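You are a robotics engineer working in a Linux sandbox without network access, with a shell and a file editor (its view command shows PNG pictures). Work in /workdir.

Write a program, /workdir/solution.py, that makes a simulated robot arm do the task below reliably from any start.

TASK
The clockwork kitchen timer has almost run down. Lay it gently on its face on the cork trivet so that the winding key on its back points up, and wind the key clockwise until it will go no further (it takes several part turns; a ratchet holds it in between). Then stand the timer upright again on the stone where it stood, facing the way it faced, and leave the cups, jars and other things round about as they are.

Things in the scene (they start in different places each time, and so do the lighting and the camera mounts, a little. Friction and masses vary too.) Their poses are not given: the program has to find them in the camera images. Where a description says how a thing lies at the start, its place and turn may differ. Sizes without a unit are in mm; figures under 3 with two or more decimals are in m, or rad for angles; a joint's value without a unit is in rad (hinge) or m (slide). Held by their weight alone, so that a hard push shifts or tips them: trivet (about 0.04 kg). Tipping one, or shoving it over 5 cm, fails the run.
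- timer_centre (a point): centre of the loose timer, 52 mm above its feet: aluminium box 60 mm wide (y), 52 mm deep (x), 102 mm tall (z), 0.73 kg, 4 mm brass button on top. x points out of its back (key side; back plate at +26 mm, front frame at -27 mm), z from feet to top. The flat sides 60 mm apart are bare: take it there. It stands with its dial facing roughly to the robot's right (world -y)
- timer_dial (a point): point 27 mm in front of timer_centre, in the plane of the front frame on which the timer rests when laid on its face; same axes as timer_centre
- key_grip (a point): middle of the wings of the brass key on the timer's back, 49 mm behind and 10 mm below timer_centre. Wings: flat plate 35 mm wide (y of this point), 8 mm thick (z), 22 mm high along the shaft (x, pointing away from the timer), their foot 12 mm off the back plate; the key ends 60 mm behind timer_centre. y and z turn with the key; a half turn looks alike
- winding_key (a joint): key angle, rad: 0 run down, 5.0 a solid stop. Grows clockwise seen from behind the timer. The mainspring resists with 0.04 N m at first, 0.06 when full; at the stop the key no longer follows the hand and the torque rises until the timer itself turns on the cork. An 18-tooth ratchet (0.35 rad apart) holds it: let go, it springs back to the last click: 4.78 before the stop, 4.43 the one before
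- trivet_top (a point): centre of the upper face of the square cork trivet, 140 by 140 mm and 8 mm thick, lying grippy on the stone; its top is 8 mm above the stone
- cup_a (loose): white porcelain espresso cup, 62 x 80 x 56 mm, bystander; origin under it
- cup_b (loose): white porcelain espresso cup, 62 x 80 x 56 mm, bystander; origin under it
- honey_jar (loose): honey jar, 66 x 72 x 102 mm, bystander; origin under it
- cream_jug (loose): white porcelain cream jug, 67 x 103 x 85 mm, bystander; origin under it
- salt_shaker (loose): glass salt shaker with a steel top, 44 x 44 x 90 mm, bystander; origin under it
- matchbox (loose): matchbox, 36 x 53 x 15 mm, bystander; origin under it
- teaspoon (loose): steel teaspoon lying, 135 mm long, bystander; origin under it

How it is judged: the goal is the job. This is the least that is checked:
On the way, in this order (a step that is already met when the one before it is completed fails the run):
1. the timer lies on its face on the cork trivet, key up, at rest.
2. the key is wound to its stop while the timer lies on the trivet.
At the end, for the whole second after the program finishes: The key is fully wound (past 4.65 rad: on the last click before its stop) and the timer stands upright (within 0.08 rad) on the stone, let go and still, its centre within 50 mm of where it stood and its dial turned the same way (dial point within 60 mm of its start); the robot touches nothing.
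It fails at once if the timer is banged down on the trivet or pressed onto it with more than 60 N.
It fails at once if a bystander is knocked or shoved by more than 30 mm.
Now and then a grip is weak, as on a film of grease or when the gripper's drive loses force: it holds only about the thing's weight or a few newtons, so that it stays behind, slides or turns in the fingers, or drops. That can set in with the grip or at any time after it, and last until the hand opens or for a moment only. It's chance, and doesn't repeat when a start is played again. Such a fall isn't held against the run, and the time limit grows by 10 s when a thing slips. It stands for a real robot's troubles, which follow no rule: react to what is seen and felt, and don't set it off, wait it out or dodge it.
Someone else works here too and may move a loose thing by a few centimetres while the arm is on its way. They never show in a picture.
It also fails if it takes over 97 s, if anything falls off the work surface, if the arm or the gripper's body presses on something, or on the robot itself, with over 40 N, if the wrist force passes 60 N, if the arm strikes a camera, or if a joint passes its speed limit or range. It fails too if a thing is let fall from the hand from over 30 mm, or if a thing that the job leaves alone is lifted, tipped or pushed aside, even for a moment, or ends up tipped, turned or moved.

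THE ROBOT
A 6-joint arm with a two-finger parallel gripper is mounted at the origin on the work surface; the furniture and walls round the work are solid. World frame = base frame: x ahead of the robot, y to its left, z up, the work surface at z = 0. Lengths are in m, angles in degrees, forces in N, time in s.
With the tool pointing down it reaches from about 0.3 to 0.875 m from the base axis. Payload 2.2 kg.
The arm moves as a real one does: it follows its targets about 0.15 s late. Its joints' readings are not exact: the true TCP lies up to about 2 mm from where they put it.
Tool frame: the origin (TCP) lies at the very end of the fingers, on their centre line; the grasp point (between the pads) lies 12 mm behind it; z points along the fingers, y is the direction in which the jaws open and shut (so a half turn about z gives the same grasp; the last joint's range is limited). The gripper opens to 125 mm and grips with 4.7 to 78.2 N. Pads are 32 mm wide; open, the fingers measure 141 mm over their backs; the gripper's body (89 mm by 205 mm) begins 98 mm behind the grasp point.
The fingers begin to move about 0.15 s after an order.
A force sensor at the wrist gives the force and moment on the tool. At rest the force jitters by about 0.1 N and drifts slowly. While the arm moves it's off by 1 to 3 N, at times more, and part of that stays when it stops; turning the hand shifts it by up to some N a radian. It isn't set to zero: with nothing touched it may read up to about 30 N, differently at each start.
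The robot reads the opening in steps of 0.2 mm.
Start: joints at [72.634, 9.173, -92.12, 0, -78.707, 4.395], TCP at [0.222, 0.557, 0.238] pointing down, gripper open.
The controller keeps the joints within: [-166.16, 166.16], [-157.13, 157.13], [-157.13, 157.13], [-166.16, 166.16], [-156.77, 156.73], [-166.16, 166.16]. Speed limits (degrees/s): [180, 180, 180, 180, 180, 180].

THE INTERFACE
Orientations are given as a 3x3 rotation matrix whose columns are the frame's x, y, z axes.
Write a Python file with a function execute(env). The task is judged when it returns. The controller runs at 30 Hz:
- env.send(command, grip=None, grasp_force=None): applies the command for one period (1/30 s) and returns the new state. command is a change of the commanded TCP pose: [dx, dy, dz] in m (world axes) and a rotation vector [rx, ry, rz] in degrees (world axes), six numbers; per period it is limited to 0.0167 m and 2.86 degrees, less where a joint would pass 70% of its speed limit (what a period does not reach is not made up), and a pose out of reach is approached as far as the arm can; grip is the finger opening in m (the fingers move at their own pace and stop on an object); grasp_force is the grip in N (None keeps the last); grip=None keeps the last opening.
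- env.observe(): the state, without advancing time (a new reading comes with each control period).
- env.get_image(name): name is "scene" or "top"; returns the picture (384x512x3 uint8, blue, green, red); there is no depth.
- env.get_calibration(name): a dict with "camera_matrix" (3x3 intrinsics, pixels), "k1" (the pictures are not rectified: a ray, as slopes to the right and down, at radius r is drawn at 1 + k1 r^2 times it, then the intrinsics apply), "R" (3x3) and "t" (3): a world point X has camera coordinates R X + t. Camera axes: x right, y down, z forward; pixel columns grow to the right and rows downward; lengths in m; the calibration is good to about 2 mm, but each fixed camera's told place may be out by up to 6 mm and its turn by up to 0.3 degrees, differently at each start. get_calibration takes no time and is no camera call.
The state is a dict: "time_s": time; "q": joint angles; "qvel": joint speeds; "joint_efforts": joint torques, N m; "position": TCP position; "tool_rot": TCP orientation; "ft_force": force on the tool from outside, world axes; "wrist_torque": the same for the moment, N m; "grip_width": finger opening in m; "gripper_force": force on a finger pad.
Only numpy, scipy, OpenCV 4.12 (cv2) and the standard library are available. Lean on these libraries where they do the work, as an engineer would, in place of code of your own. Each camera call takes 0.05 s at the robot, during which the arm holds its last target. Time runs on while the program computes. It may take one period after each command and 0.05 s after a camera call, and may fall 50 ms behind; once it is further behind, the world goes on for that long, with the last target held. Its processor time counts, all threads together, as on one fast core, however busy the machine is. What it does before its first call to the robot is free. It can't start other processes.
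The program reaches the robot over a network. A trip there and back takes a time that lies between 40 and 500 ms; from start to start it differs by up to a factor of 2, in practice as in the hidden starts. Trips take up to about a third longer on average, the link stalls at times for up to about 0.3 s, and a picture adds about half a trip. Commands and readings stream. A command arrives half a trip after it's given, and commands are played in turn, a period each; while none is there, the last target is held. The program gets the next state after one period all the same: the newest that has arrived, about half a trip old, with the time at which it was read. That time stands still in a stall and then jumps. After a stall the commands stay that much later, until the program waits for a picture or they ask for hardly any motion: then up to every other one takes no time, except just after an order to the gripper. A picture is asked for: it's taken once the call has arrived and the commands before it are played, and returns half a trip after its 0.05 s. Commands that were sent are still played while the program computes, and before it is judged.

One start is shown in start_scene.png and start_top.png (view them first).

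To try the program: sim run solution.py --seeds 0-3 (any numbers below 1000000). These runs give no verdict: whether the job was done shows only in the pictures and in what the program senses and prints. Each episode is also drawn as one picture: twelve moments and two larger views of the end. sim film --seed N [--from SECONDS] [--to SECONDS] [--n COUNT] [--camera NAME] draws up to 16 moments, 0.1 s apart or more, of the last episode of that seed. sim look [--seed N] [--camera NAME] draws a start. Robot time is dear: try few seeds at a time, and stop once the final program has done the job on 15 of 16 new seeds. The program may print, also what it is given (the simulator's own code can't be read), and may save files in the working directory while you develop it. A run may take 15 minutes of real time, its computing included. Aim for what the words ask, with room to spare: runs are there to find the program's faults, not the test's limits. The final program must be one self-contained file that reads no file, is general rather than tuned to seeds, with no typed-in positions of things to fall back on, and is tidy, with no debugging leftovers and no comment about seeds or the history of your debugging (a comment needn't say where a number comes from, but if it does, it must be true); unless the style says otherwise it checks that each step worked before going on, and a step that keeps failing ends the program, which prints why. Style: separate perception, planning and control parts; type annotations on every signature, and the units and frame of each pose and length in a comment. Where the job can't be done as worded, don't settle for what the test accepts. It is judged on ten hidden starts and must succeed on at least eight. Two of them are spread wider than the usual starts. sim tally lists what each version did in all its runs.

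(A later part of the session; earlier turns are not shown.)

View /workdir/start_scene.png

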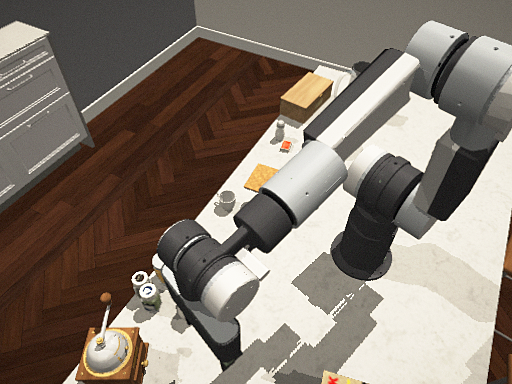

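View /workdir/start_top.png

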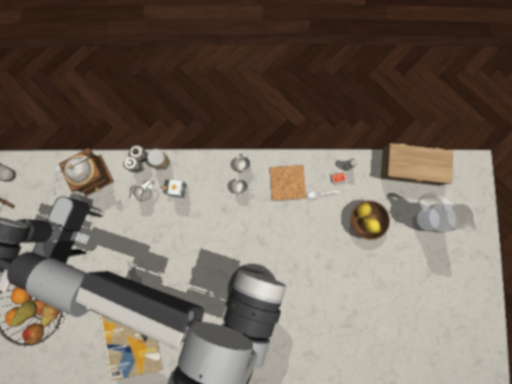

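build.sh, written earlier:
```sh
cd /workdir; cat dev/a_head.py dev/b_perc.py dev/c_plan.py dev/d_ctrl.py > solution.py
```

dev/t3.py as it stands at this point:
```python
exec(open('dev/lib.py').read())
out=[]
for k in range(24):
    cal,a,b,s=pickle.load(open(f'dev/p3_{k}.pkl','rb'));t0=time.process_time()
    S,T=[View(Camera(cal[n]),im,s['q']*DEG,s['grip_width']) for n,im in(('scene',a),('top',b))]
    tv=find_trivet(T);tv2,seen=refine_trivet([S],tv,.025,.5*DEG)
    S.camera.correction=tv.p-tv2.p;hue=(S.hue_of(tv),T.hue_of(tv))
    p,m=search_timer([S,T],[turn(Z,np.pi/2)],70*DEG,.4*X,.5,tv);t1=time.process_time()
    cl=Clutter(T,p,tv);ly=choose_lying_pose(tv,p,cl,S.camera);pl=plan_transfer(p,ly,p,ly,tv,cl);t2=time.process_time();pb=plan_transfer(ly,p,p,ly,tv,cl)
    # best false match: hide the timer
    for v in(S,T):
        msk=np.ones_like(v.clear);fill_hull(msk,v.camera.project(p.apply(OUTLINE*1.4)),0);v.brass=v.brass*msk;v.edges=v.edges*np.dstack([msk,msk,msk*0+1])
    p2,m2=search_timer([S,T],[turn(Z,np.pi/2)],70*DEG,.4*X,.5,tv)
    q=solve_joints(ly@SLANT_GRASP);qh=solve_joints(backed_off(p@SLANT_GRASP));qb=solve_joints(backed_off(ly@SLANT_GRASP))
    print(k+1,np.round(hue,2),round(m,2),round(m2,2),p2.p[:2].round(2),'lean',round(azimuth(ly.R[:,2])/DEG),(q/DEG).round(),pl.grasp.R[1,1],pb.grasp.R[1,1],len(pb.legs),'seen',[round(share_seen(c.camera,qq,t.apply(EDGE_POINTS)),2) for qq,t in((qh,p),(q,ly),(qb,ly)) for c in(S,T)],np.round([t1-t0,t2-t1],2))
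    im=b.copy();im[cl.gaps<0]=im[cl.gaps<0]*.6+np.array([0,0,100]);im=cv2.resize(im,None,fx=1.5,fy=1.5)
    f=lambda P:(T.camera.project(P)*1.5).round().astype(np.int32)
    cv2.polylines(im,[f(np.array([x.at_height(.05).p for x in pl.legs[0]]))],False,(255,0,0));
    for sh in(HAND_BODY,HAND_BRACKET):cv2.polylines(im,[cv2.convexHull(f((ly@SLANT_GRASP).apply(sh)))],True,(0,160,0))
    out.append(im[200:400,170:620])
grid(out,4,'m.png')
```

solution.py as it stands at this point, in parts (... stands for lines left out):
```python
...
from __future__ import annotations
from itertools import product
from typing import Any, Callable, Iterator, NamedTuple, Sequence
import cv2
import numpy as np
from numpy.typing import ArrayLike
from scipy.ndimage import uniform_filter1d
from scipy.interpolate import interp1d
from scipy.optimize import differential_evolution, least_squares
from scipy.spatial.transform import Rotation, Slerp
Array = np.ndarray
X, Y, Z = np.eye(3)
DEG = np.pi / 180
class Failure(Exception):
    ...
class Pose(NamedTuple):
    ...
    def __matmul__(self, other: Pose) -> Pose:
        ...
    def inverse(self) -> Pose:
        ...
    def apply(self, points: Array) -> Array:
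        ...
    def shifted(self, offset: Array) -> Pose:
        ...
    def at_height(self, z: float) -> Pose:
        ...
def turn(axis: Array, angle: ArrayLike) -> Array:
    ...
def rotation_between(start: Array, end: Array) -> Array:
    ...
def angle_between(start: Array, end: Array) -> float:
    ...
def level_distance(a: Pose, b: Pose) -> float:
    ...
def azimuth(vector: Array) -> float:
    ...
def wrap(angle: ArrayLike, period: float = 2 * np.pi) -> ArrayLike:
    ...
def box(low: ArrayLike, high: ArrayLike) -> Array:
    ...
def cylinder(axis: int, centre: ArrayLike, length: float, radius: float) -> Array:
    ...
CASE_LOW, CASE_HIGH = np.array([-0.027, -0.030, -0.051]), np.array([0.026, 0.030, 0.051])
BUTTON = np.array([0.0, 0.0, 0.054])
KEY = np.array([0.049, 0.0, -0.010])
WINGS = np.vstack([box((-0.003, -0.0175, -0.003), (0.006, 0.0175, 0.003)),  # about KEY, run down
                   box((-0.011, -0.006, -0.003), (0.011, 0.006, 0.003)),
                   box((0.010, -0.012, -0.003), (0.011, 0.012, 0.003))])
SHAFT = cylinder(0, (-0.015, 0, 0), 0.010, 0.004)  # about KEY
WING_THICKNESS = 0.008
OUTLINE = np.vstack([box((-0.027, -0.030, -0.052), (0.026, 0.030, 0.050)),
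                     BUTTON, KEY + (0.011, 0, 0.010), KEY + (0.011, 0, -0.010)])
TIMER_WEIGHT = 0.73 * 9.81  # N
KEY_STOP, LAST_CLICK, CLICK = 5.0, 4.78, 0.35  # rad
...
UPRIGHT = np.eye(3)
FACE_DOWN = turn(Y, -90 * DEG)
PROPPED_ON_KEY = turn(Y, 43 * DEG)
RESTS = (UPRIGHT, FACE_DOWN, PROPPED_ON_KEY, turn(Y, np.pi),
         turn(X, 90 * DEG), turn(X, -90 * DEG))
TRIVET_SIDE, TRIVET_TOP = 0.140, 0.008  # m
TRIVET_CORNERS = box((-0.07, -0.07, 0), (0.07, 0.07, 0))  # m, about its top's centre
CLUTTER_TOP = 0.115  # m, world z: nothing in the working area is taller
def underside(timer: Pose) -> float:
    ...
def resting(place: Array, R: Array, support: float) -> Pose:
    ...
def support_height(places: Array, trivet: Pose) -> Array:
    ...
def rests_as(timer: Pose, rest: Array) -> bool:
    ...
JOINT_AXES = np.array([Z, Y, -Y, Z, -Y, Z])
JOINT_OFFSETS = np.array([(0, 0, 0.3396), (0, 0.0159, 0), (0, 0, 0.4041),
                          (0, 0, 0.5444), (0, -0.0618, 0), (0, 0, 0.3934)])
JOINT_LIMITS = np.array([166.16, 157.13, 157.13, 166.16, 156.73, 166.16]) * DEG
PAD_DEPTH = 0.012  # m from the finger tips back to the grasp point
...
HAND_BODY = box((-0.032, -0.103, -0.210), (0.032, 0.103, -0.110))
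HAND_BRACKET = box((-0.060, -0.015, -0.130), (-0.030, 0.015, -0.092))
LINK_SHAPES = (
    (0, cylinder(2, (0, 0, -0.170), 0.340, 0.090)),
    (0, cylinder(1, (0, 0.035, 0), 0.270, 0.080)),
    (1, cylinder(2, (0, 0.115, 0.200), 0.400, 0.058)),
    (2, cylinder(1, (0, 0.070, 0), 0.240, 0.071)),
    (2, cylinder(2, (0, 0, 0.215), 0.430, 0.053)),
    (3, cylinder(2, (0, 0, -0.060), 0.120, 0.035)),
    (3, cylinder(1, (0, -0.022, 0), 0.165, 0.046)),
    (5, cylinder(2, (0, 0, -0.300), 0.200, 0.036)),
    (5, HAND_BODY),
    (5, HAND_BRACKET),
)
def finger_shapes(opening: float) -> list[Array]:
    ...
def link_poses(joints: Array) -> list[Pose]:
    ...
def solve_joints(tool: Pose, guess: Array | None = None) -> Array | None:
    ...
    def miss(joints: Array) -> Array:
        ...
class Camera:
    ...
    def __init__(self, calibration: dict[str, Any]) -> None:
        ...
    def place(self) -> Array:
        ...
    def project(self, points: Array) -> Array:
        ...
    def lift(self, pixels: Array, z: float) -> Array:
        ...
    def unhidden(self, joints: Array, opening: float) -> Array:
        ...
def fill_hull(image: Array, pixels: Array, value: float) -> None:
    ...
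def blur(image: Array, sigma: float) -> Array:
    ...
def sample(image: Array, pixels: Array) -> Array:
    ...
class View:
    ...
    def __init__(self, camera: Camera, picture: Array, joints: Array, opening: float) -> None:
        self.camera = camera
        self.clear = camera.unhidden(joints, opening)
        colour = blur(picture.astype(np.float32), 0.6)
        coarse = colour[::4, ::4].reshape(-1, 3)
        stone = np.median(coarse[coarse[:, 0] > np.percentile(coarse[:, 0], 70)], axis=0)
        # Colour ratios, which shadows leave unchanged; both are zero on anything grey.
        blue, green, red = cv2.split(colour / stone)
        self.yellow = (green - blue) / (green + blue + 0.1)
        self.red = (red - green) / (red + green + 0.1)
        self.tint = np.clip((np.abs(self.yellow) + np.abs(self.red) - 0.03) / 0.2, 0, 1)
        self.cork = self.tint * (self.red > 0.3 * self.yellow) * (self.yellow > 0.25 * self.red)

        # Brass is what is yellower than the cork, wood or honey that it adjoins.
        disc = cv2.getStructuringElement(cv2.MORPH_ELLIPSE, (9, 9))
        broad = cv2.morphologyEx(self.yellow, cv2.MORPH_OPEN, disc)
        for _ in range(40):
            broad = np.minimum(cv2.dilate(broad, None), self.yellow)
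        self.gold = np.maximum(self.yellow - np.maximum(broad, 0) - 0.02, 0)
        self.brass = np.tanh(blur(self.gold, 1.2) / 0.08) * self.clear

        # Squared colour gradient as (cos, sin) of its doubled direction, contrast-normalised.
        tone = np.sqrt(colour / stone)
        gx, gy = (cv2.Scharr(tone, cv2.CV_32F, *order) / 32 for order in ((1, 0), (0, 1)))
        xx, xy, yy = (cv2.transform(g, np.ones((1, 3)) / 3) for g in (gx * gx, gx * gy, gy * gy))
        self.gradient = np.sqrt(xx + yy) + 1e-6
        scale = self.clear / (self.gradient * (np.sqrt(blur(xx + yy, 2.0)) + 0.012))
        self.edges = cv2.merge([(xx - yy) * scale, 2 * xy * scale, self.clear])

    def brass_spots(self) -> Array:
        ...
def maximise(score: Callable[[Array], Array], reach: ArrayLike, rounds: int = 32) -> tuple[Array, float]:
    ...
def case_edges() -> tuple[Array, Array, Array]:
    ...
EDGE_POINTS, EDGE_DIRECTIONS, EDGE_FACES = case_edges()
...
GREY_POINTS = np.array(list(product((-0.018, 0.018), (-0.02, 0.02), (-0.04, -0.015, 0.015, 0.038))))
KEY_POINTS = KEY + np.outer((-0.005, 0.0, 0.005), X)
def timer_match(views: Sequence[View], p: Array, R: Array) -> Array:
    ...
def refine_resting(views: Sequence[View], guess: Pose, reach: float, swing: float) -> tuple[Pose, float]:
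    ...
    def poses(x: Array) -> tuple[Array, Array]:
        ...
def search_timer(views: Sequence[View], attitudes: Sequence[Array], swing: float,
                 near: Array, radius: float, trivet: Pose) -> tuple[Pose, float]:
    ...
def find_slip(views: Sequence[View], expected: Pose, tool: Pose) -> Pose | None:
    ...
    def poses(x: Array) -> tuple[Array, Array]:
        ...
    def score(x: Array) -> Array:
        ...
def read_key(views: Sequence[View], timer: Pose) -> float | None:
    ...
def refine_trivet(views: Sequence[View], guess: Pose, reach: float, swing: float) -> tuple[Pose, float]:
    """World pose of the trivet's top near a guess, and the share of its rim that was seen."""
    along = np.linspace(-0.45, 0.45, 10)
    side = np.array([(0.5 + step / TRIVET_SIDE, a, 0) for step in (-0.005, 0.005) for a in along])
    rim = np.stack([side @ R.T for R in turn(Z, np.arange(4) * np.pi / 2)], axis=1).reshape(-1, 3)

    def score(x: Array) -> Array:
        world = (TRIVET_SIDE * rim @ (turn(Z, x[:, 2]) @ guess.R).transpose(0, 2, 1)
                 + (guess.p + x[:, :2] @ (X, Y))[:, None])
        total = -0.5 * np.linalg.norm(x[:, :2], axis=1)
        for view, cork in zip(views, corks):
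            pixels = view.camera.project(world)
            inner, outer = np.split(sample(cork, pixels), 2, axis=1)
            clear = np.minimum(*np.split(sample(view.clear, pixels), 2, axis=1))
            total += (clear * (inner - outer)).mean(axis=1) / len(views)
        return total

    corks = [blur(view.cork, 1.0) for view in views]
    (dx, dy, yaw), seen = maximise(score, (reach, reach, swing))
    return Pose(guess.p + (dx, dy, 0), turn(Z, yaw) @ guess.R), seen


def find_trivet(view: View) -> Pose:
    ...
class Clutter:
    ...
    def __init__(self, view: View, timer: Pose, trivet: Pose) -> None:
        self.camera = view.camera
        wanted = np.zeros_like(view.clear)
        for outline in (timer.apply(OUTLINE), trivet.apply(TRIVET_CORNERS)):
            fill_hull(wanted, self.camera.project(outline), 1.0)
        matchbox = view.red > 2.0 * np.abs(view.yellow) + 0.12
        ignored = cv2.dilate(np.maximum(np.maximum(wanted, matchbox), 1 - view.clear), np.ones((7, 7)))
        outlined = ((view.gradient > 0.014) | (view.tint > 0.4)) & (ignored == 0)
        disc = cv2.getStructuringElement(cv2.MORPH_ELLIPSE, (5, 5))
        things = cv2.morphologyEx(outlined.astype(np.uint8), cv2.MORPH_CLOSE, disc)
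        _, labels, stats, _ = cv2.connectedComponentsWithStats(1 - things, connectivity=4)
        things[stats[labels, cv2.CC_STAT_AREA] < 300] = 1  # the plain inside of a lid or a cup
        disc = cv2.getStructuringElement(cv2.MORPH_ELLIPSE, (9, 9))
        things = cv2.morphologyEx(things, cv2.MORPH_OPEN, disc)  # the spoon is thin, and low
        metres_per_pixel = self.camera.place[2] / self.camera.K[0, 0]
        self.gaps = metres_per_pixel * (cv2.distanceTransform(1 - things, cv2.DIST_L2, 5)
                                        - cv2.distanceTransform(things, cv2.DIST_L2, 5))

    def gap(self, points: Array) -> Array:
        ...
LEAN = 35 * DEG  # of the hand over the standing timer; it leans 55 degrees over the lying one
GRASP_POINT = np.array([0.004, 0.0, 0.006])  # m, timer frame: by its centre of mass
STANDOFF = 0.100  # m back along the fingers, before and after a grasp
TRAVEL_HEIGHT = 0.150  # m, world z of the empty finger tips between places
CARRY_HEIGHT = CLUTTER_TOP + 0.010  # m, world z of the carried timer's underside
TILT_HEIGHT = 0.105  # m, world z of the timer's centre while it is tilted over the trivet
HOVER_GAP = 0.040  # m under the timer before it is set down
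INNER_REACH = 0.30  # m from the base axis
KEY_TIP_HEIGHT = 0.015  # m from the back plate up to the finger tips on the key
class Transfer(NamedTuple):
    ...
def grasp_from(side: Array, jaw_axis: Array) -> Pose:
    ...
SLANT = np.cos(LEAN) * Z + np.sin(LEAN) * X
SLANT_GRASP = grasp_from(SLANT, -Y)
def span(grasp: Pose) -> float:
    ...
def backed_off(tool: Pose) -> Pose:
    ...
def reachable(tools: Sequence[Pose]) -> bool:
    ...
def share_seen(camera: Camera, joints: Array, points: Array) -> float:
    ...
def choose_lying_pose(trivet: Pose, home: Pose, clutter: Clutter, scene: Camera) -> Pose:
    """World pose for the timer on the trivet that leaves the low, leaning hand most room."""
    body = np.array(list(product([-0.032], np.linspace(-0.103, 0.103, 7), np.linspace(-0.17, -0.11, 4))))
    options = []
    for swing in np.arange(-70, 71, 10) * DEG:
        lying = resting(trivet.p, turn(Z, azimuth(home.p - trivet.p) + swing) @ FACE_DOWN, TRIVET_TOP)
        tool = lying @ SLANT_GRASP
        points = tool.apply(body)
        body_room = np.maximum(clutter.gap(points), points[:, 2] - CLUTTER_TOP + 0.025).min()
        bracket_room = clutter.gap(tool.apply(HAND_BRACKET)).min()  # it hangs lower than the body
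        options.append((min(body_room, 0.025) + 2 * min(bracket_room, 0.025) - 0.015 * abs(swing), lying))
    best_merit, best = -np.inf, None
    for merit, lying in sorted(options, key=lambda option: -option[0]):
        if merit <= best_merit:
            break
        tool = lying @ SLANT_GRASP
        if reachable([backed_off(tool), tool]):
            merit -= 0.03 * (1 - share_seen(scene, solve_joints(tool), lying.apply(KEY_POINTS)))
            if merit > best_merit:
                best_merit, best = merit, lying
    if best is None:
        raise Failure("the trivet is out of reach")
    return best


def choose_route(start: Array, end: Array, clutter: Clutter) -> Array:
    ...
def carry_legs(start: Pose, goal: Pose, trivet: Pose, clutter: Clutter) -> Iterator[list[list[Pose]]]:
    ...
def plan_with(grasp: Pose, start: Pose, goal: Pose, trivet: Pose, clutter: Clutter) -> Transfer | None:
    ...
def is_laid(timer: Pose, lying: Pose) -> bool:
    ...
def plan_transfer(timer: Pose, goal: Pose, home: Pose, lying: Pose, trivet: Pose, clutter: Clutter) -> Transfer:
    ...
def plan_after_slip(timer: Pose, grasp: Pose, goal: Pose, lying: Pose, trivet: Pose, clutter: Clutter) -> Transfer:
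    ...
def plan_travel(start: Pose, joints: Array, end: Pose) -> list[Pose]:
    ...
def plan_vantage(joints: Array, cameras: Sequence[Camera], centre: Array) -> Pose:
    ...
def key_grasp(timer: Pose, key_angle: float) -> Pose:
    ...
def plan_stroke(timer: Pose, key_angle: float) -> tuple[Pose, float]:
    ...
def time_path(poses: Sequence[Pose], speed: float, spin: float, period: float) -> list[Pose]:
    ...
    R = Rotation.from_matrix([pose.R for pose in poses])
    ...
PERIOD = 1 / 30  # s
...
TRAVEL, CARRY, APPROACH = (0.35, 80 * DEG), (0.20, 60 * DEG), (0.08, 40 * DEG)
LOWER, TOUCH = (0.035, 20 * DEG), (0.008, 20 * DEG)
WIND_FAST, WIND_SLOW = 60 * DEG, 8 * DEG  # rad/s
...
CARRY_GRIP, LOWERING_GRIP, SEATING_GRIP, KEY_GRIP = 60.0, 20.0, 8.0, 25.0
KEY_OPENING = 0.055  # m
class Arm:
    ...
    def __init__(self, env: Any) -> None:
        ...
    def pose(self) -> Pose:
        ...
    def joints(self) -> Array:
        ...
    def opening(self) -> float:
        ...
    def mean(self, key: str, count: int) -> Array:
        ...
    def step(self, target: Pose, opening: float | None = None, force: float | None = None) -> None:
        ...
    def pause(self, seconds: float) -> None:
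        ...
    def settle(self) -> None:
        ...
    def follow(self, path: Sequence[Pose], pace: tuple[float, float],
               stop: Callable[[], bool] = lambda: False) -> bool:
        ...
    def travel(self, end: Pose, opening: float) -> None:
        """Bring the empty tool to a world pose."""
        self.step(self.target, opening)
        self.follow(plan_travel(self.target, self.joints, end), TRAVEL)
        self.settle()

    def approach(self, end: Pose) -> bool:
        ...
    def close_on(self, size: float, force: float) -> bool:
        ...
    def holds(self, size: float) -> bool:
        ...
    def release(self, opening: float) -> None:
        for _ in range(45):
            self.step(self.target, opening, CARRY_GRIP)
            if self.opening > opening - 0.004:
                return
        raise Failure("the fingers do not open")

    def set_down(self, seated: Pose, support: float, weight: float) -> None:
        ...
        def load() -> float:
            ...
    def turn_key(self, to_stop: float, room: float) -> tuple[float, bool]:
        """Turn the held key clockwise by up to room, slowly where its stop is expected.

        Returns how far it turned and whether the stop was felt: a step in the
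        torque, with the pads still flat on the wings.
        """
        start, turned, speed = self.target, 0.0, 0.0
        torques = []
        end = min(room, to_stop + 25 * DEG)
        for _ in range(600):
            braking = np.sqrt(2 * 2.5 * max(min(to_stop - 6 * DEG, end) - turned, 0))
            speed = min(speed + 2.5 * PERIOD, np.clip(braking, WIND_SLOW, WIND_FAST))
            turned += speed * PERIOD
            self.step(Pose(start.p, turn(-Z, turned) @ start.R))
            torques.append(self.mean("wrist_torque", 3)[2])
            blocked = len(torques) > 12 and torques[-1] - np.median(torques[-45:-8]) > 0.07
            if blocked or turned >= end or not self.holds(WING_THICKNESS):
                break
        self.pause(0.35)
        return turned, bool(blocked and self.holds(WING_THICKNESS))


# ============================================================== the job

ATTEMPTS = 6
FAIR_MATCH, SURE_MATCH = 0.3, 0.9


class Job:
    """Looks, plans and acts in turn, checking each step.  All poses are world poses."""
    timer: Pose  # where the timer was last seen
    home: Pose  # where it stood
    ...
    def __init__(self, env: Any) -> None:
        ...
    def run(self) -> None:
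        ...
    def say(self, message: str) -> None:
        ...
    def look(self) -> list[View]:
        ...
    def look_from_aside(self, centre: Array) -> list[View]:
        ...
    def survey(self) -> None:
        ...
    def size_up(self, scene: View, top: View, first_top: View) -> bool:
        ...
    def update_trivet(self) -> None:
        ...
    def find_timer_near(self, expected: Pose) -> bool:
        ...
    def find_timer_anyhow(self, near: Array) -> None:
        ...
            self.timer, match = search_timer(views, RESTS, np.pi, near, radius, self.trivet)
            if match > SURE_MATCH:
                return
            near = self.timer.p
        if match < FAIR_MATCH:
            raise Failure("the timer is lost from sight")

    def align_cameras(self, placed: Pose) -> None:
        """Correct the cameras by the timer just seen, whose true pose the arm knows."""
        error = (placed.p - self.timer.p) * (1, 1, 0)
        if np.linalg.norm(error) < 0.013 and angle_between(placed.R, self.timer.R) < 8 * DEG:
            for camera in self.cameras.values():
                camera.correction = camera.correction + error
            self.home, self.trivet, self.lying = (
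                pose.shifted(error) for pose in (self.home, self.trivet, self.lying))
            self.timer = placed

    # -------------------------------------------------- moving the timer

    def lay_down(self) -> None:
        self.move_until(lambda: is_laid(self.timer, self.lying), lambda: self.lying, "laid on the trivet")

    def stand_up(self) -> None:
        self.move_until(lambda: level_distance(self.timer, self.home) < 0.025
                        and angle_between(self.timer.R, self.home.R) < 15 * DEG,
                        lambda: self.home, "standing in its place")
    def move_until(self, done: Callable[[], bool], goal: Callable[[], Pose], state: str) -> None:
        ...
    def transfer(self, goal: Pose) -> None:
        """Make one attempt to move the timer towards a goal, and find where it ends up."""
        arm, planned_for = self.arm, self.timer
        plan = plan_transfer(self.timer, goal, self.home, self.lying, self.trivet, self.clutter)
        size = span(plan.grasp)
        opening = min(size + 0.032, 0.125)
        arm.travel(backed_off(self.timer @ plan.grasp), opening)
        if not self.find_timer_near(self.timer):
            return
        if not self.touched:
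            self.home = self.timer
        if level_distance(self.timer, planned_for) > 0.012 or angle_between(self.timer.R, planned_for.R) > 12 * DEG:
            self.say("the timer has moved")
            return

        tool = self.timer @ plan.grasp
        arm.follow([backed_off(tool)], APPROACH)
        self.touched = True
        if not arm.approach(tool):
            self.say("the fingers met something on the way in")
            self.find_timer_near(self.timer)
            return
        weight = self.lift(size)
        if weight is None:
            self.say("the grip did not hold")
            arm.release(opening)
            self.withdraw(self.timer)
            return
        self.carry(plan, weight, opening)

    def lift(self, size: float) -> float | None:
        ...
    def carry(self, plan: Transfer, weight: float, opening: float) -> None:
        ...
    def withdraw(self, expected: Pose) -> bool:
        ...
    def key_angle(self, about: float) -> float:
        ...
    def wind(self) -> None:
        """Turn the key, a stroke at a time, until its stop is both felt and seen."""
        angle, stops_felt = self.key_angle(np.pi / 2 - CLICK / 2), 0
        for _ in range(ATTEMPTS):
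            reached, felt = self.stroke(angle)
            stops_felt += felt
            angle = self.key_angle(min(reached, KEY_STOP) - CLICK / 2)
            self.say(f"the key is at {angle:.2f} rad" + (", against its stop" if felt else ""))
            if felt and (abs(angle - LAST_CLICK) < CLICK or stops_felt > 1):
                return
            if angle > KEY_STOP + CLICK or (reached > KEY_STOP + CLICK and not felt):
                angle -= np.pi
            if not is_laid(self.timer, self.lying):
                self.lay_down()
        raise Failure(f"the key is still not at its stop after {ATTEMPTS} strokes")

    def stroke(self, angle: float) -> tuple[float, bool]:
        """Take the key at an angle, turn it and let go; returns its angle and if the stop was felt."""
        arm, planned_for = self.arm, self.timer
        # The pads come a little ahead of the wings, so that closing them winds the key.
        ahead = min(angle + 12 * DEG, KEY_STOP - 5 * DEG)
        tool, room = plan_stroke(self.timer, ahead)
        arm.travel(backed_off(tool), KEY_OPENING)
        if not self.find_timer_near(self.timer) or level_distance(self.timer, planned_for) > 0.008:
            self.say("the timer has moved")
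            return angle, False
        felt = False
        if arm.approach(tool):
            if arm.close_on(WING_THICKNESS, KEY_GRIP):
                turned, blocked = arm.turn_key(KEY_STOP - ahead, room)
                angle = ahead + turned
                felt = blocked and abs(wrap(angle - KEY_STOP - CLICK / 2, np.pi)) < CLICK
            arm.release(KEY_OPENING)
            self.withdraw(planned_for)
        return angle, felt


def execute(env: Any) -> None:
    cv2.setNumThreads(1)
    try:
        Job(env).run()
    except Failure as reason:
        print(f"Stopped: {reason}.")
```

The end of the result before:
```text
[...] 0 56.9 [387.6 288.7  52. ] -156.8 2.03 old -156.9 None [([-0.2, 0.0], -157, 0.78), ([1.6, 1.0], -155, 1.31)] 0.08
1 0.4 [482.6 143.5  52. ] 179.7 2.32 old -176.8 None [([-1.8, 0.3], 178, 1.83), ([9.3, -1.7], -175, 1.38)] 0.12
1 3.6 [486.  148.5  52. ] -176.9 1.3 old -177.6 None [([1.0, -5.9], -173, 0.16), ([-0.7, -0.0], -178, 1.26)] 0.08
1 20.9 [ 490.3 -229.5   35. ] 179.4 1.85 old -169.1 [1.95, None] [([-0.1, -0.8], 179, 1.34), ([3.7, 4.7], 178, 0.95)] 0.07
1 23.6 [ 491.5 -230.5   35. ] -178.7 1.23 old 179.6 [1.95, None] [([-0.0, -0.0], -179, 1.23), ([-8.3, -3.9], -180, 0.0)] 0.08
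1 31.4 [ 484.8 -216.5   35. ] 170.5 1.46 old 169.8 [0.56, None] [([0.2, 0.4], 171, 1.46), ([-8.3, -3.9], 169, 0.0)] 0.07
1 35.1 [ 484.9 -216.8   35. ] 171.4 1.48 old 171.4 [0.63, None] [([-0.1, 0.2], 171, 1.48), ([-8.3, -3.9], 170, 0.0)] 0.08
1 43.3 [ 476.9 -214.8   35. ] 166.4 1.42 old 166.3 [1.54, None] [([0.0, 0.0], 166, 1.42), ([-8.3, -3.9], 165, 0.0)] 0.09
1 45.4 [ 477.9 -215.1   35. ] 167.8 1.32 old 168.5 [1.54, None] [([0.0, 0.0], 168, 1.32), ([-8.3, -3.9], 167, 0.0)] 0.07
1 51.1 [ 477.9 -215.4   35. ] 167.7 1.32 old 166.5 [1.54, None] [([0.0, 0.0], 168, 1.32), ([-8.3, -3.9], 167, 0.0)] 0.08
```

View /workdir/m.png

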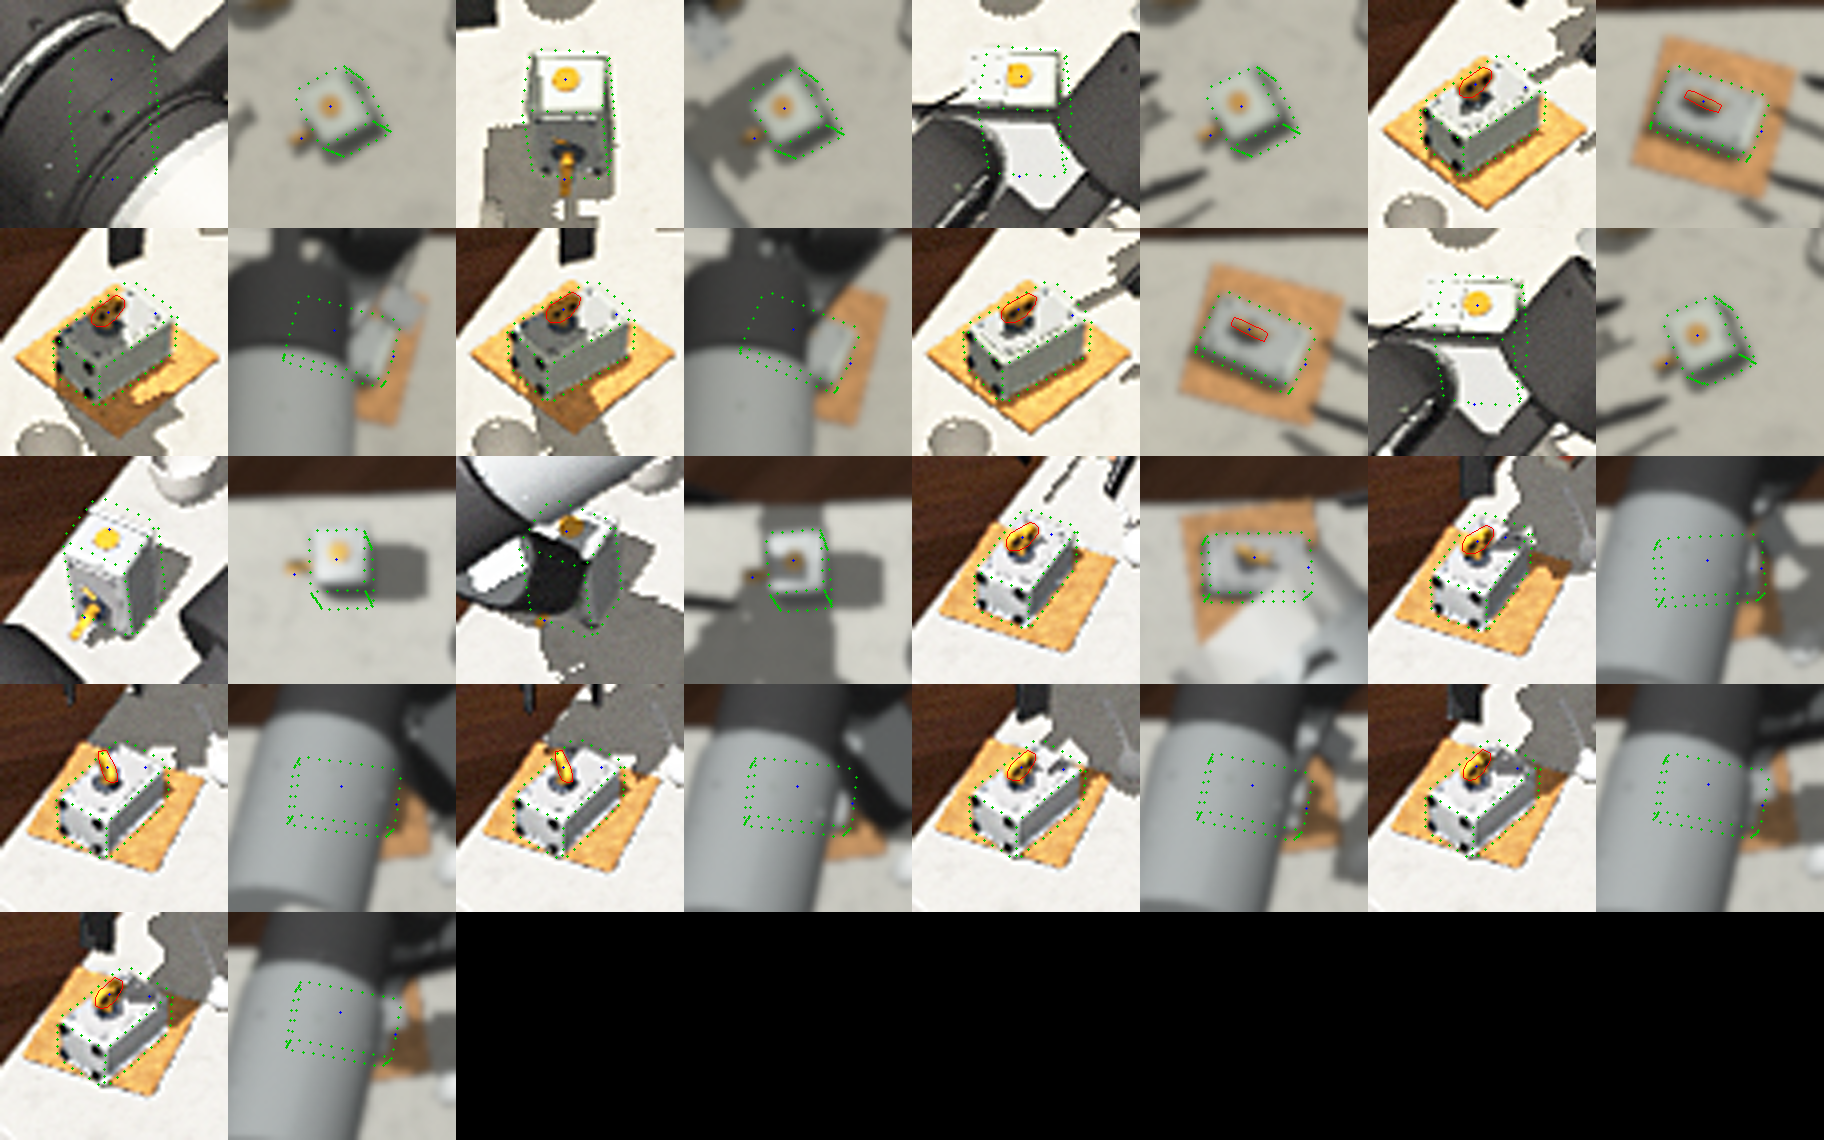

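```bash
cd /workdir; python3 - <<'E'
exec(open('dev/ed.py').read())
between(B,"    along = np.linspace(-0.45","    corks = [",'''    sides = turn(Z, np.arange(4) * np.pi / 2)
    along = np.linspace(-0.45, 0.45, 10) * TRIVET_SIDE
    # Pairs of points just inside and just outside the rim; m, trivet frame.
    rim = np.array([[R @ (TRIVET_SIDE / 2 + step, a, 0) for R in sides for a in along]
                    for step in (-0.005, 0.005)]).reshape(-1, 3)
    outward = np.tile(np.repeat(sides[:, :, 0], len(along), axis=0), (2, 1)) @ guess.R.T

    def score(x: Array) -> Array:
        world = rim @ (turn(Z, x[:, 2]) @ guess.R).transpose(0, 2, 1) + (guess.p + x[:, :2] @ (X, Y))[:, None]
        total = -0.5 * np.linalg.norm(x[:, :2], axis=1)
        for view, cork in zip(views, corks):
            near_side = outward @ (view.camera.place - guess.p) > 0  # there the foot is the outline
            pixels = view.camera.project(world - np.outer(near_side * TRIVET_TOP, Z))
            inner, outer = np.split(sample(cork, pixels), 2, axis=1)
            clear = np.minimum(*np.split(sample(view.clear, pixels), 2, axis=1))
            total += (clear * (inner - outer)).mean(axis=1)
        return total

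''')
between(D,"    def align_cameras","    # ------",'''    def align_cameras(self, placed: Pose) -> None:
        """Correct the cameras by the timer in the latest views, whose true pose the arm knows."""
        shared = (placed.p - self.timer.p) * (1, 1, 0)
        if np.linalg.norm(shared) > 0.014 or angle_between(placed.R, self.timer.R) > 8 * DEG:
            return
        for view in self.views:
            seen, match = refine_resting([view], self.timer, 0.008, 3 * DEG)
            error = placed.p - seen.p if match > SURE_MATCH else shared
            view.camera.correction = view.camera.correction + error * (1, 1, 0)
        self.home, self.trivet, self.lying = (
            pose.shifted(shared) for pose in (self.home, self.trivet, self.lying))
        self.timer = placed

''')
edit(D,"self.step(self.target, opening, CARRY_GRIP)","self.step(self.target, opening)",
"            blocked = len(torques) > 12 and torques[-1] - np.median(torques[-45:-8]) > 0.07\n",
"            rise = 0.06 if turned > to_stop - 10 * DEG else 0.11  # N m\n            blocked = len(torques) > 12 and torques[-1] - np.median(torques[-45:-8]) > rise\n",
"angle + 12 * DEG","angle + 7 * DEG",
"(abs(angle - LAST_CLICK) < CLICK or","(abs(wrap(angle - LAST_CLICK, np.pi)) < 0.7 * CLICK or",
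"FAIR_MATCH, SURE_MATCH = 0.3, 0.9","FAIR_MATCH, SURE_MATCH = 0.5, 1.0")
between(D,"        felt = False\n","\n\ndef execute",'''        if not arm.approach(tool):
            self.say("the fingers met something on the way to the key")
            self.find_timer_anyhow(self.timer.p)
            return angle, False
        gripped = arm.close_on(WING_THICKNESS, KEY_GRIP)
        turned, blocked = arm.turn_key(KEY_STOP - ahead, room) if gripped else (0.0, False)
        arm.release(KEY_OPENING)
        self.withdraw(planned_for)
        if not gripped:
            self.say("the fingers did not close firmly on the wings")
            self.find_timer_anyhow(self.timer.p)
        return ahead + turned, blocked and abs(wrap(ahead + turned - KEY_STOP - CLICK / 2, np.pi)) < CLICK
''')
edit('dev/t3.py',"hue=(S.hue_of(tv),T.hue_of(tv))","hue=np.r_[(tv2.p-tv.p)[:2]*1000,seen]","v.brass=v.brass*msk;","v.brass=v.brass*msk;v.tint=v.tint*msk;")
E
sh dev/build.sh; python3 dev/t3.py | cut -c1-110
```

View /workdir/m.png

```text
1 [ 6.21 -1.23  0.38] 1.26 0.38 [0.49 0.36] lean -111 [ -46.   28. -111.   49.  -79. -142.] -1.0 -1.0 2 seen [
2 [2.18 3.59 0.31] 3.43 0.23 [ 0.43 -0.36] lean -102 [ -53.   37.  -96.   39.  -89. -146.] -1.0 -1.0 2 seen [0
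3 [ 5.17 -2.33  0.31] 1.27 0.32 [0.52 0.46] lean -101 [ -47.   30. -108.   42.  -84. -147.] -1.0 -1.0 2 seen [
4 [-10.66  13.96   0.37] 2.71 0.63 [0.39 0.44] lean -92 [ -47.   49.  -78.   36.  -98. -145.] -1.0 -1.0 2 seen
5 [10.67 -1.75  0.19] 2.73 0.19 [0.48 0.33] lean -171 [ -68.    3. -143.   78.  -55. -138.] -1.0 -1.0 2 seen [
6 [5.31 2.09 0.4 ] 3.23 0.31 [0.49 0.35] lean -106 [ -52.   36.  -97.   42.  -87. -144.] -1.0 -1.0 2 seen [0.6
7 [-11.5    6.16   0.2 ] 1.4 0.3 [ 0.38 -0.35] lean -106 [ -48.   30. -107.   45.  -82. -144.] -1.0 -1.0 2 see
8 [0.99 2.56 0.11] 2.26 0.11 [0.48 0.42] lean -101 [ -45.   30. -109.   43.  -83. -146.] -1.0 -1.0 2 seen [0.6
9 [ 9.09 -3.58  0.28] 1.2 0.09 [0.46 0.33] lean -142 [ -65.   22. -120.   58.  -71. -140.] -1.0 -1.0 2 seen [0
10 [-10.78   8.08   0.15] 1.54 0.37 [0.46 0.44] lean -99 [ -52.   37.  -97.   37.  -90. -148.] -1.0 -1.0 2 see
11 [ 2.91 -0.32  0.24] 2.2 0.5 [0.47 0.42] lean -165 [ -69.    4. -142.   74.  -58. -139.] -1.0 -1.0 2 seen [0
12 [ 0.59 -6.49  0.37] 1.31 0.34 [0.49 0.42] lean -99 [ -44.   34. -101.   42.  -86. -145.] -1.0 -1.0 2 seen [
13 [-7.15 -1.11  0.2 ] 1.51 0.06 [0.53 0.45] lean -109 [ -57.   33. -103.   41.  -86. -146.] -1.0 -1.0 2 seen 
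14 [1.34 2.61 0.32] 2.22 0.03 [ 0.37 -0.36] lean -97 [ -51.   43.  -87.   36.  -94. -146.] -1.0 -1.0 2 seen [0
15 [ 0.25 14.02  0.35] 1.59 0.35 [ 0.45 -0.38] lean -102 [ -40.   30. -108.   47.  -81. -143.] -1.0 -1.0 2 see
16 [11.47 -0.06  0.24] 1.95 0.3 [0.49 0.36] lean -95 [ -47.   34. -103.   38.  -88. -149.] -1.0 -1.0 2 seen [0
17 [-1.76  0.37  0.05] 2.27 0.16 [0.52 0.45] lean -100 [ -46.   31. -107.   42.  -84. -147.] -1.0 -1.0 2 seen 
18 [-3.33  0.52  0.16] 3.12 0.06 [0.51 0.3 ] lean -171 [ -84.    6. -140.   67.  -63. -141.] -1.0 -1.0 2 seen 
19 [-0.17 -0.51  0.21] 1.83 0.22 [0.51 0.3 ] lean -92 [ -47.   38.  -96.   36.  -91. -149.] -1.0 -1.0 2 seen [
20 [-1.9 -5.1  0.3] 1.58 0.27 [0.53 0.46] lean -104 [ -47.   30. -107.   44.  -83. -145.] -1.0 -1.0 2 seen [0.
21 [-7.73 -5.66  0.41] 1.02 0.43 [ 0.42 -0.38] lean -107 [ -52.   40.  -92.   42.  -88. -143.] -1.0 -1.0 2 see
22 [-10.56  10.02   0.24] 2.16 0.16 [0.52 0.3 ] lean -103 [ -50.   38.  -95.   41.  -88. -144.] -1.0 -1.0 2 se
23 [-4.74  6.36  0.35] 3.11 0.28 [0.51 0.3 ] lean -165 [ -61.   12. -132.   78.  -54. -136.] -1.0 -1.0 2 seen 
24 [ 3.69 -6.9   0.32] 2.86 0.13 [0.48 0.43] lean -108 [ -55.   42.  -89.   41.  -90. -143.] -1.0 -1.0 2 seen
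```

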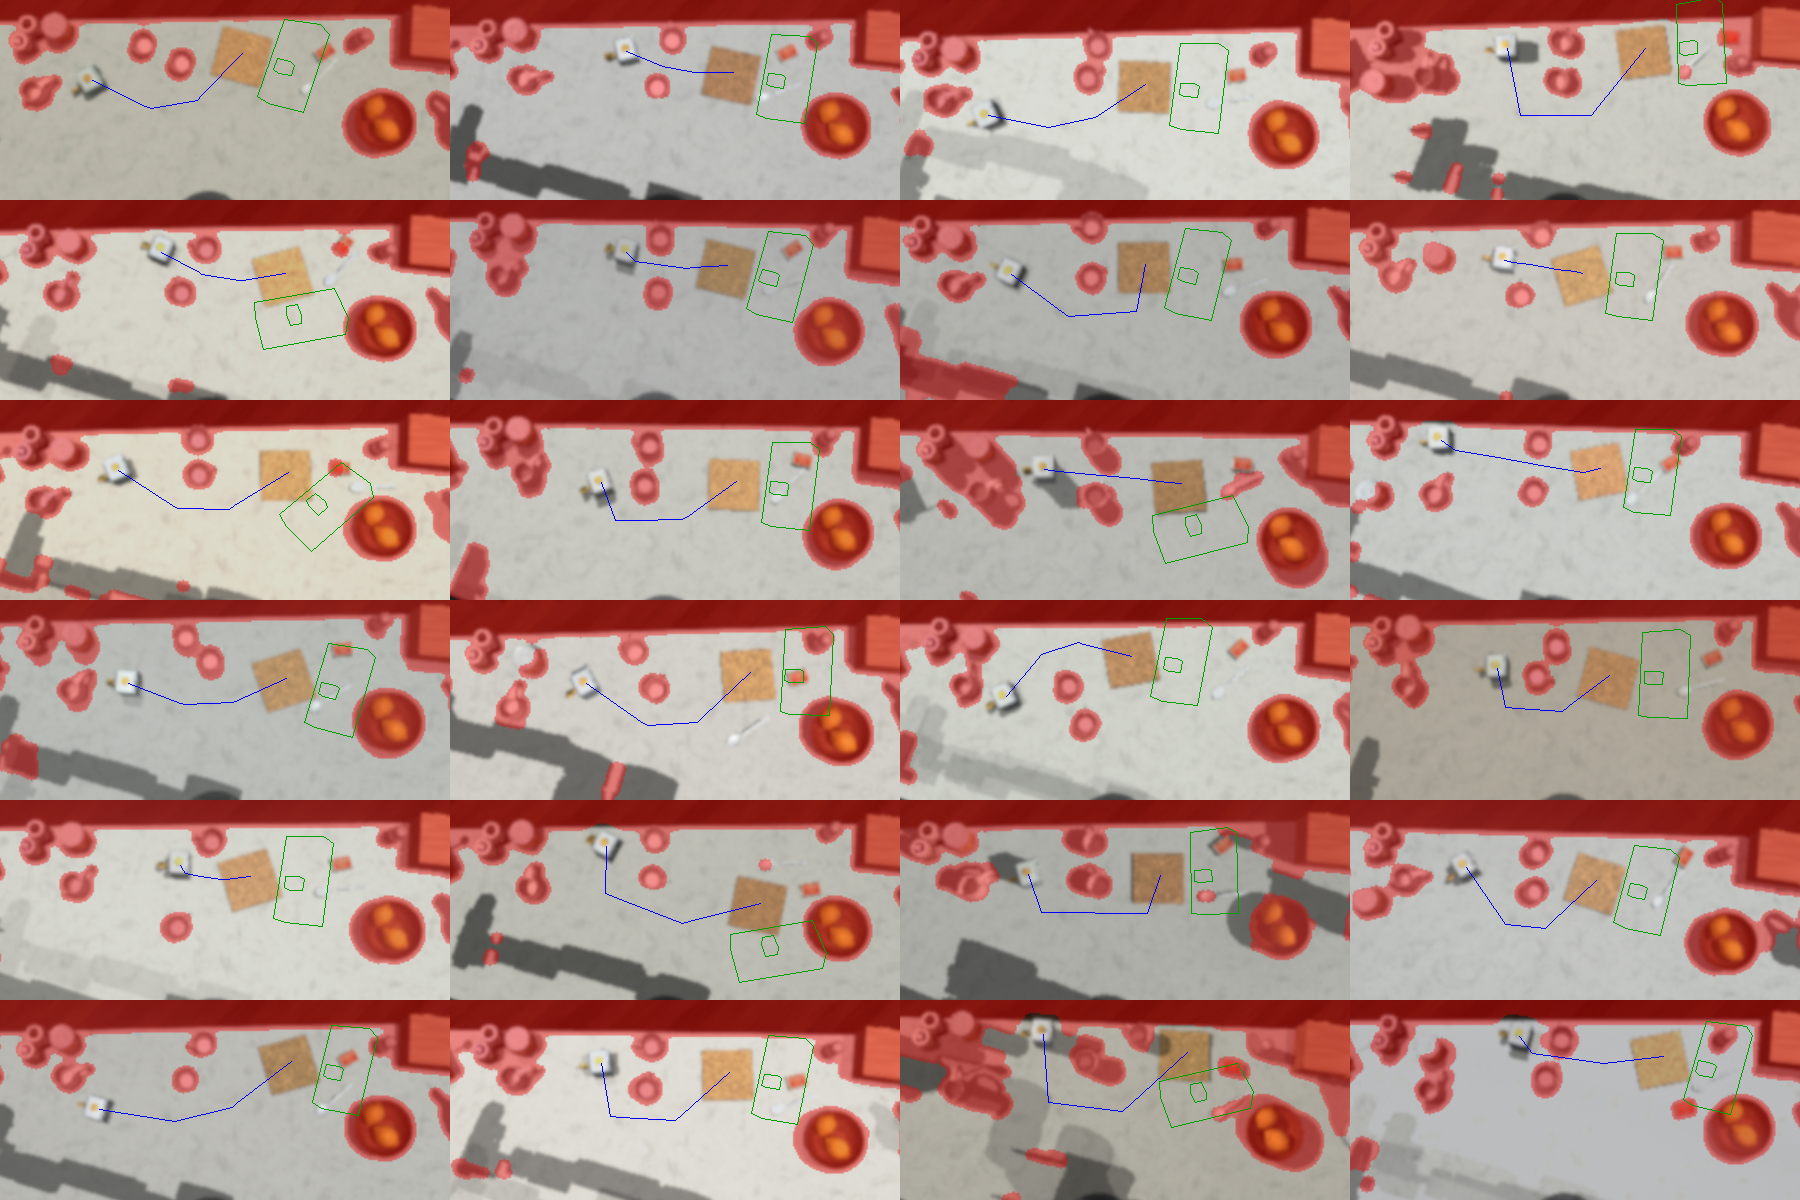

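```bash
cd /workdir; python3 - <<'E'
exec(open('dev/ed.py').read())
edit(B,"        matchbox = view.red > 2.0 * np.abs(view.yellow) + 0.12\n","        matchbox = (view.red > 0.2) & (view.red > 1.2 * view.yellow) & (view.light > 0.6)  # red, and low\n",
"        self.yellow = (green","        self.light = red  # 1 on the stone\n        self.yellow = (green","np.ones((7, 7)))","np.ones((9, 9)))")
edit(C,"np.arange(-70, 71, 10)","np.arange(-50, 51, 10)","- 0.015 * abs(swing)","- 0.025 * abs(swing)")
edit(A,"> 0.25)","> 0.27)")
E
sh dev/build.sh; python3 dev/t3.py | grep -o 'lean [^]]*' | paste - - -; time sim run dev/run.py --seeds 2-5
```

```text
lean -111 [ -46.   28. -111.   49.  -79. -142.	lean -102 [ -53.   37.  -96.   39.  -89. -146.	lean -101 [ -47.   30. -108.   42.  -84. -147.
lean -122 [ -56.   35.  -99.   49.  -81. -138.	lean -101 [ -52.   39.  -94.   38.  -90. -146.	lean -106 [ -52.   36.  -97.   42.  -87. -144.
lean -96 [ -44.   35. -100.   40.  -87. -146.	lean -101 [ -45.   30. -109.   43.  -83. -146.	lean -102 [ -53.   40.  -92.   38.  -91. -146.
lean -99 [ -52.   37.  -97.   37.  -90. -148.	lean -65 [ -38.   48.  -80.   23. -103. -158.	lean -99 [ -44.   34. -101.   42.  -86. -145.
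lean -109 [ -57.   33. -103.   41.  -86. -146.	lean -97 [ -51.   43.  -87.   36.  -94. -146.	lean -102 [ -40.   30. -108.   47.  -81. -143.
lean -95 [ -47.   34. -103.   38.  -88. -149.	lean -100 [ -46.   31. -107.   42.  -84. -147.	lean -151 [ -79.   18. -126.   55.  -72. -143.
lean -92 [ -47.   38.  -96.   36.  -91. -149.	lean -104 [ -47.   30. -107.   44.  -83. -145.	lean -107 [ -52.   40.  -92.   42.  -88. -143.
lean -103 [ -50.   38.  -95.   41.  -88. -144.	lean -95 [ -48.   47.  -80.   37.  -95. -144.	lean -108 [ -55.   42.  -89.   41.  -90. -143.
seed 2: ran (68.21 s, 1.14 s of it while the program computed)
  peaks (forces smoothed over 0.04 s; joint_speed as a share of its limit): {'wrist_N': 12.5, 'joint_speed': 0.53}; upsets: ['trivet was moved 19 mm at 11.7 s']
  printed:
         0.4 search_timer [486 145  52] up[0. 0. 1.] y-176 2.70
         3.6 search_timer [486 148  52] up[0. 0. 1.] y-176 1.23
         8.0 lift 6.93
        15.0 find_slip None
     15.0 s  the trivet has moved
        21.7 search_timer [ 490 -230   35] up[1. 0. 0.] y148 3.46
       align [ 0.9 -5.3  0. ] seat z 1.5
     21.7 s  the timer is laid on the trivet
        21.7 read_key 1.95
        24.2 search_timer [ 491 -235   35] up[1. 0. 0.] y148 1.41
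        32.6 turn_key 3.06 True to_stop 2.92
        34.8 search_timer [ 491 -231   35] up[1. 0. 0.] y145 1.24
        34.8 read_key 1.88
     34.8 s  the key is at 5.03 rad, against its stop
        38.7 search_timer [ 491 -231   35] up[1. 0. 0.] y145 1.23
        43.4 turn_key 0.18 True to_stop 0.09
        45.8 search_timer [ 487 -227   35] up[1. 0. 0.] y139 1.36
        45.8 read_key 1.82
     45.8 s  the key is at 4.96 rad, against its stop
        48.2 search_timer [ 489 -229   35] up[1. 0. 0.] y142 3.29
        52.3 lift 7.28
        55.5 find_slip None
        60.7 find_slip None
        66.7 search_timer [487 143  52] up[0. 0. 1.] y-175 1.16
       align [-0.  -1.5  0. ] seat z -3.4
     66.7 s  the timer is standing in its place
    rec 5
seed 3: ran (57.45 s, 1.18 s of it while the program computed)
  peaks (forces smoothed over 0.04 s; joint_speed as a share of its limit): {'wrist_N': 12.67, 'joint_speed': 0.54}; upsets: ['trivet was moved 25 mm at 5.7 s']
  printed:
         0.3 search_timer [477  91  52] up[0. 0. 1.] y-166 3.44
         3.7 search_timer [477  88  52] up[0. 0. 1.] y-170 1.52
         8.0 lift 6.54
        13.3 find_slip None
     13.3 s  the trivet has moved
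        21.3 search_timer [ 406 -178   35] up[1. 0. 0.] y167 3.15
       align [-1.8  5.6  0. ] seat z -9.7
     21.3 s  the timer is laid on the trivet
        21.3 read_key 1.26
        23.8 search_timer [ 404 -173   35] up[1. 0. 0.] y168 1.10
        32.6 turn_key 3.75 True to_stop 3.62
        34.8 search_timer [ 403 -170   35] up[1. 0. 0.] y164 1.18
        34.8 read_key 1.61
     34.8 s  the key is at 4.75 rad, against its stop
        39.1 search_timer [ 403 -169   35] up[1. 0. 0.] y164 3.31
        43.2 lift 6.62
        46.4 find_slip None
        49.9 find_slip None
        55.9 search_timer [475  96  52] up[0. 0. 1.] y-168 1.89
       align [-0.2 -3.1  0. ] seat z -3.1
     55.9 s  the timer is standing in its place
    rec 3
seed 4: ran (65.63 s, 1.23 s of it while the program computed)
  peaks (forces smoothed over 0.04 s; joint_speed as a share of its limit): {'wrist_N': 11.62, 'joint_speed': 0.5}
  printed:
         0.4 search_timer [340 306  52] up[0. 0. 1.] y-158 1.27
         3.2 search_timer [340 306  52] up[0. 0. 1.] y-159 1.98
         7.6 lift 7.43
        13.7 find_slip None
        20.0 search_timer [ 404 -101   35] up[1. 0. 0.] y170 3.40
       align [3.7 0.1 0. ] seat z -4.4
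     20.0 s  the timer is laid on the trivet
        20.0 read_key 1.61
        22.6 search_timer [ 408 -101   35] up[1. 0. 0.] y169 1.34
        29.2 turn_key 3.13 True to_stop 3.27
        31.5 search_timer [407 -98  35] up[1. 0. 0.] y168 1.31
        31.5 read_key 1.26
     31.5 s  the key is at 4.40 rad, against its stop
        35.7 search_timer [407 -98  35] up[1. 0. 0.] y169 1.21
        41.3 turn_key 0.57 True to_stop 0.48
        43.5 search_timer [404 -99  35] up[1. 0. 0.] y166 1.30
        43.5 read_key 1.54
     43.5 s  the key is at 4.68 rad, against its stop
        45.9 search_timer [404 -99  35] up[1. 0. 0.] y166 3.45
        50.4 lift 7.86
        53.6 find_slip None
        58.1 find_slip None
        64.1 search_timer [342 302  52] up[0. 0. 1.] y-163 1.79
       align [1.8 3.8 0. ] seat z -3.4
     64.1 s  the timer is standing in its place
    rec 4
seed 5: ran (56.94 s, 1.03 s of it while the program computed)
  peaks (forces smoothed over 0.04 s; joint_speed as a share of its limit): {'wrist_N': 13.27, 'joint_speed': 0.52}
  printed:
         0.5 search_timer [488 126  52] up[0. 0. 1.] y155 2.73
         4.1 search_timer [489 126  52] up[0. 0. 1.] y158 3.46
         8.4 lift 6.20
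        14.1 find_slip None
        20.3 search_timer [ 423 -206   35] up[1. 0. 0.] y170 2.64
       align [0.1 1.8 0. ] seat z -4.2
     20.3 s  the timer is laid on the trivet
        20.3 read_key 1.82
        22.9 search_timer [ 424 -206   35] up[1. 0. 0.] y174 1.40
        31.0 turn_key 3.17 True to_stop 3.06
        33.2 search_timer [ 422 -202   35] up[1. 0. 0.] y168 1.37
        33.2 read_key 1.47
     33.2 s  the key is at 4.61 rad, against its stop
        37.7 search_timer [ 423 -201   35] up[1. 0. 0.] y165 2.92
        41.9 lift 5.77
        45.1 find_slip None
        49.0 find_slip None
        55.5 search_timer [488 129  52] up[0. 0. 1.] y157 3.41
       align [ 0.4 -1.8  0. ] seat z -4.3
     55.5 s  the timer is standing in its place
    rec 2
seed 2 drawn, picture: /workdir/pics/film_33_2.png
seed 3 drawn, picture: /workdir/pics/film_33_3.png
seed 4 drawn, picture: /workdir/pics/film_33_4.png
seed 5 drawn, picture: /workdir/pics/film_33_5.png
4 run

real	1m3.449s
user	0m0.029s
sys	0m0.000s
```

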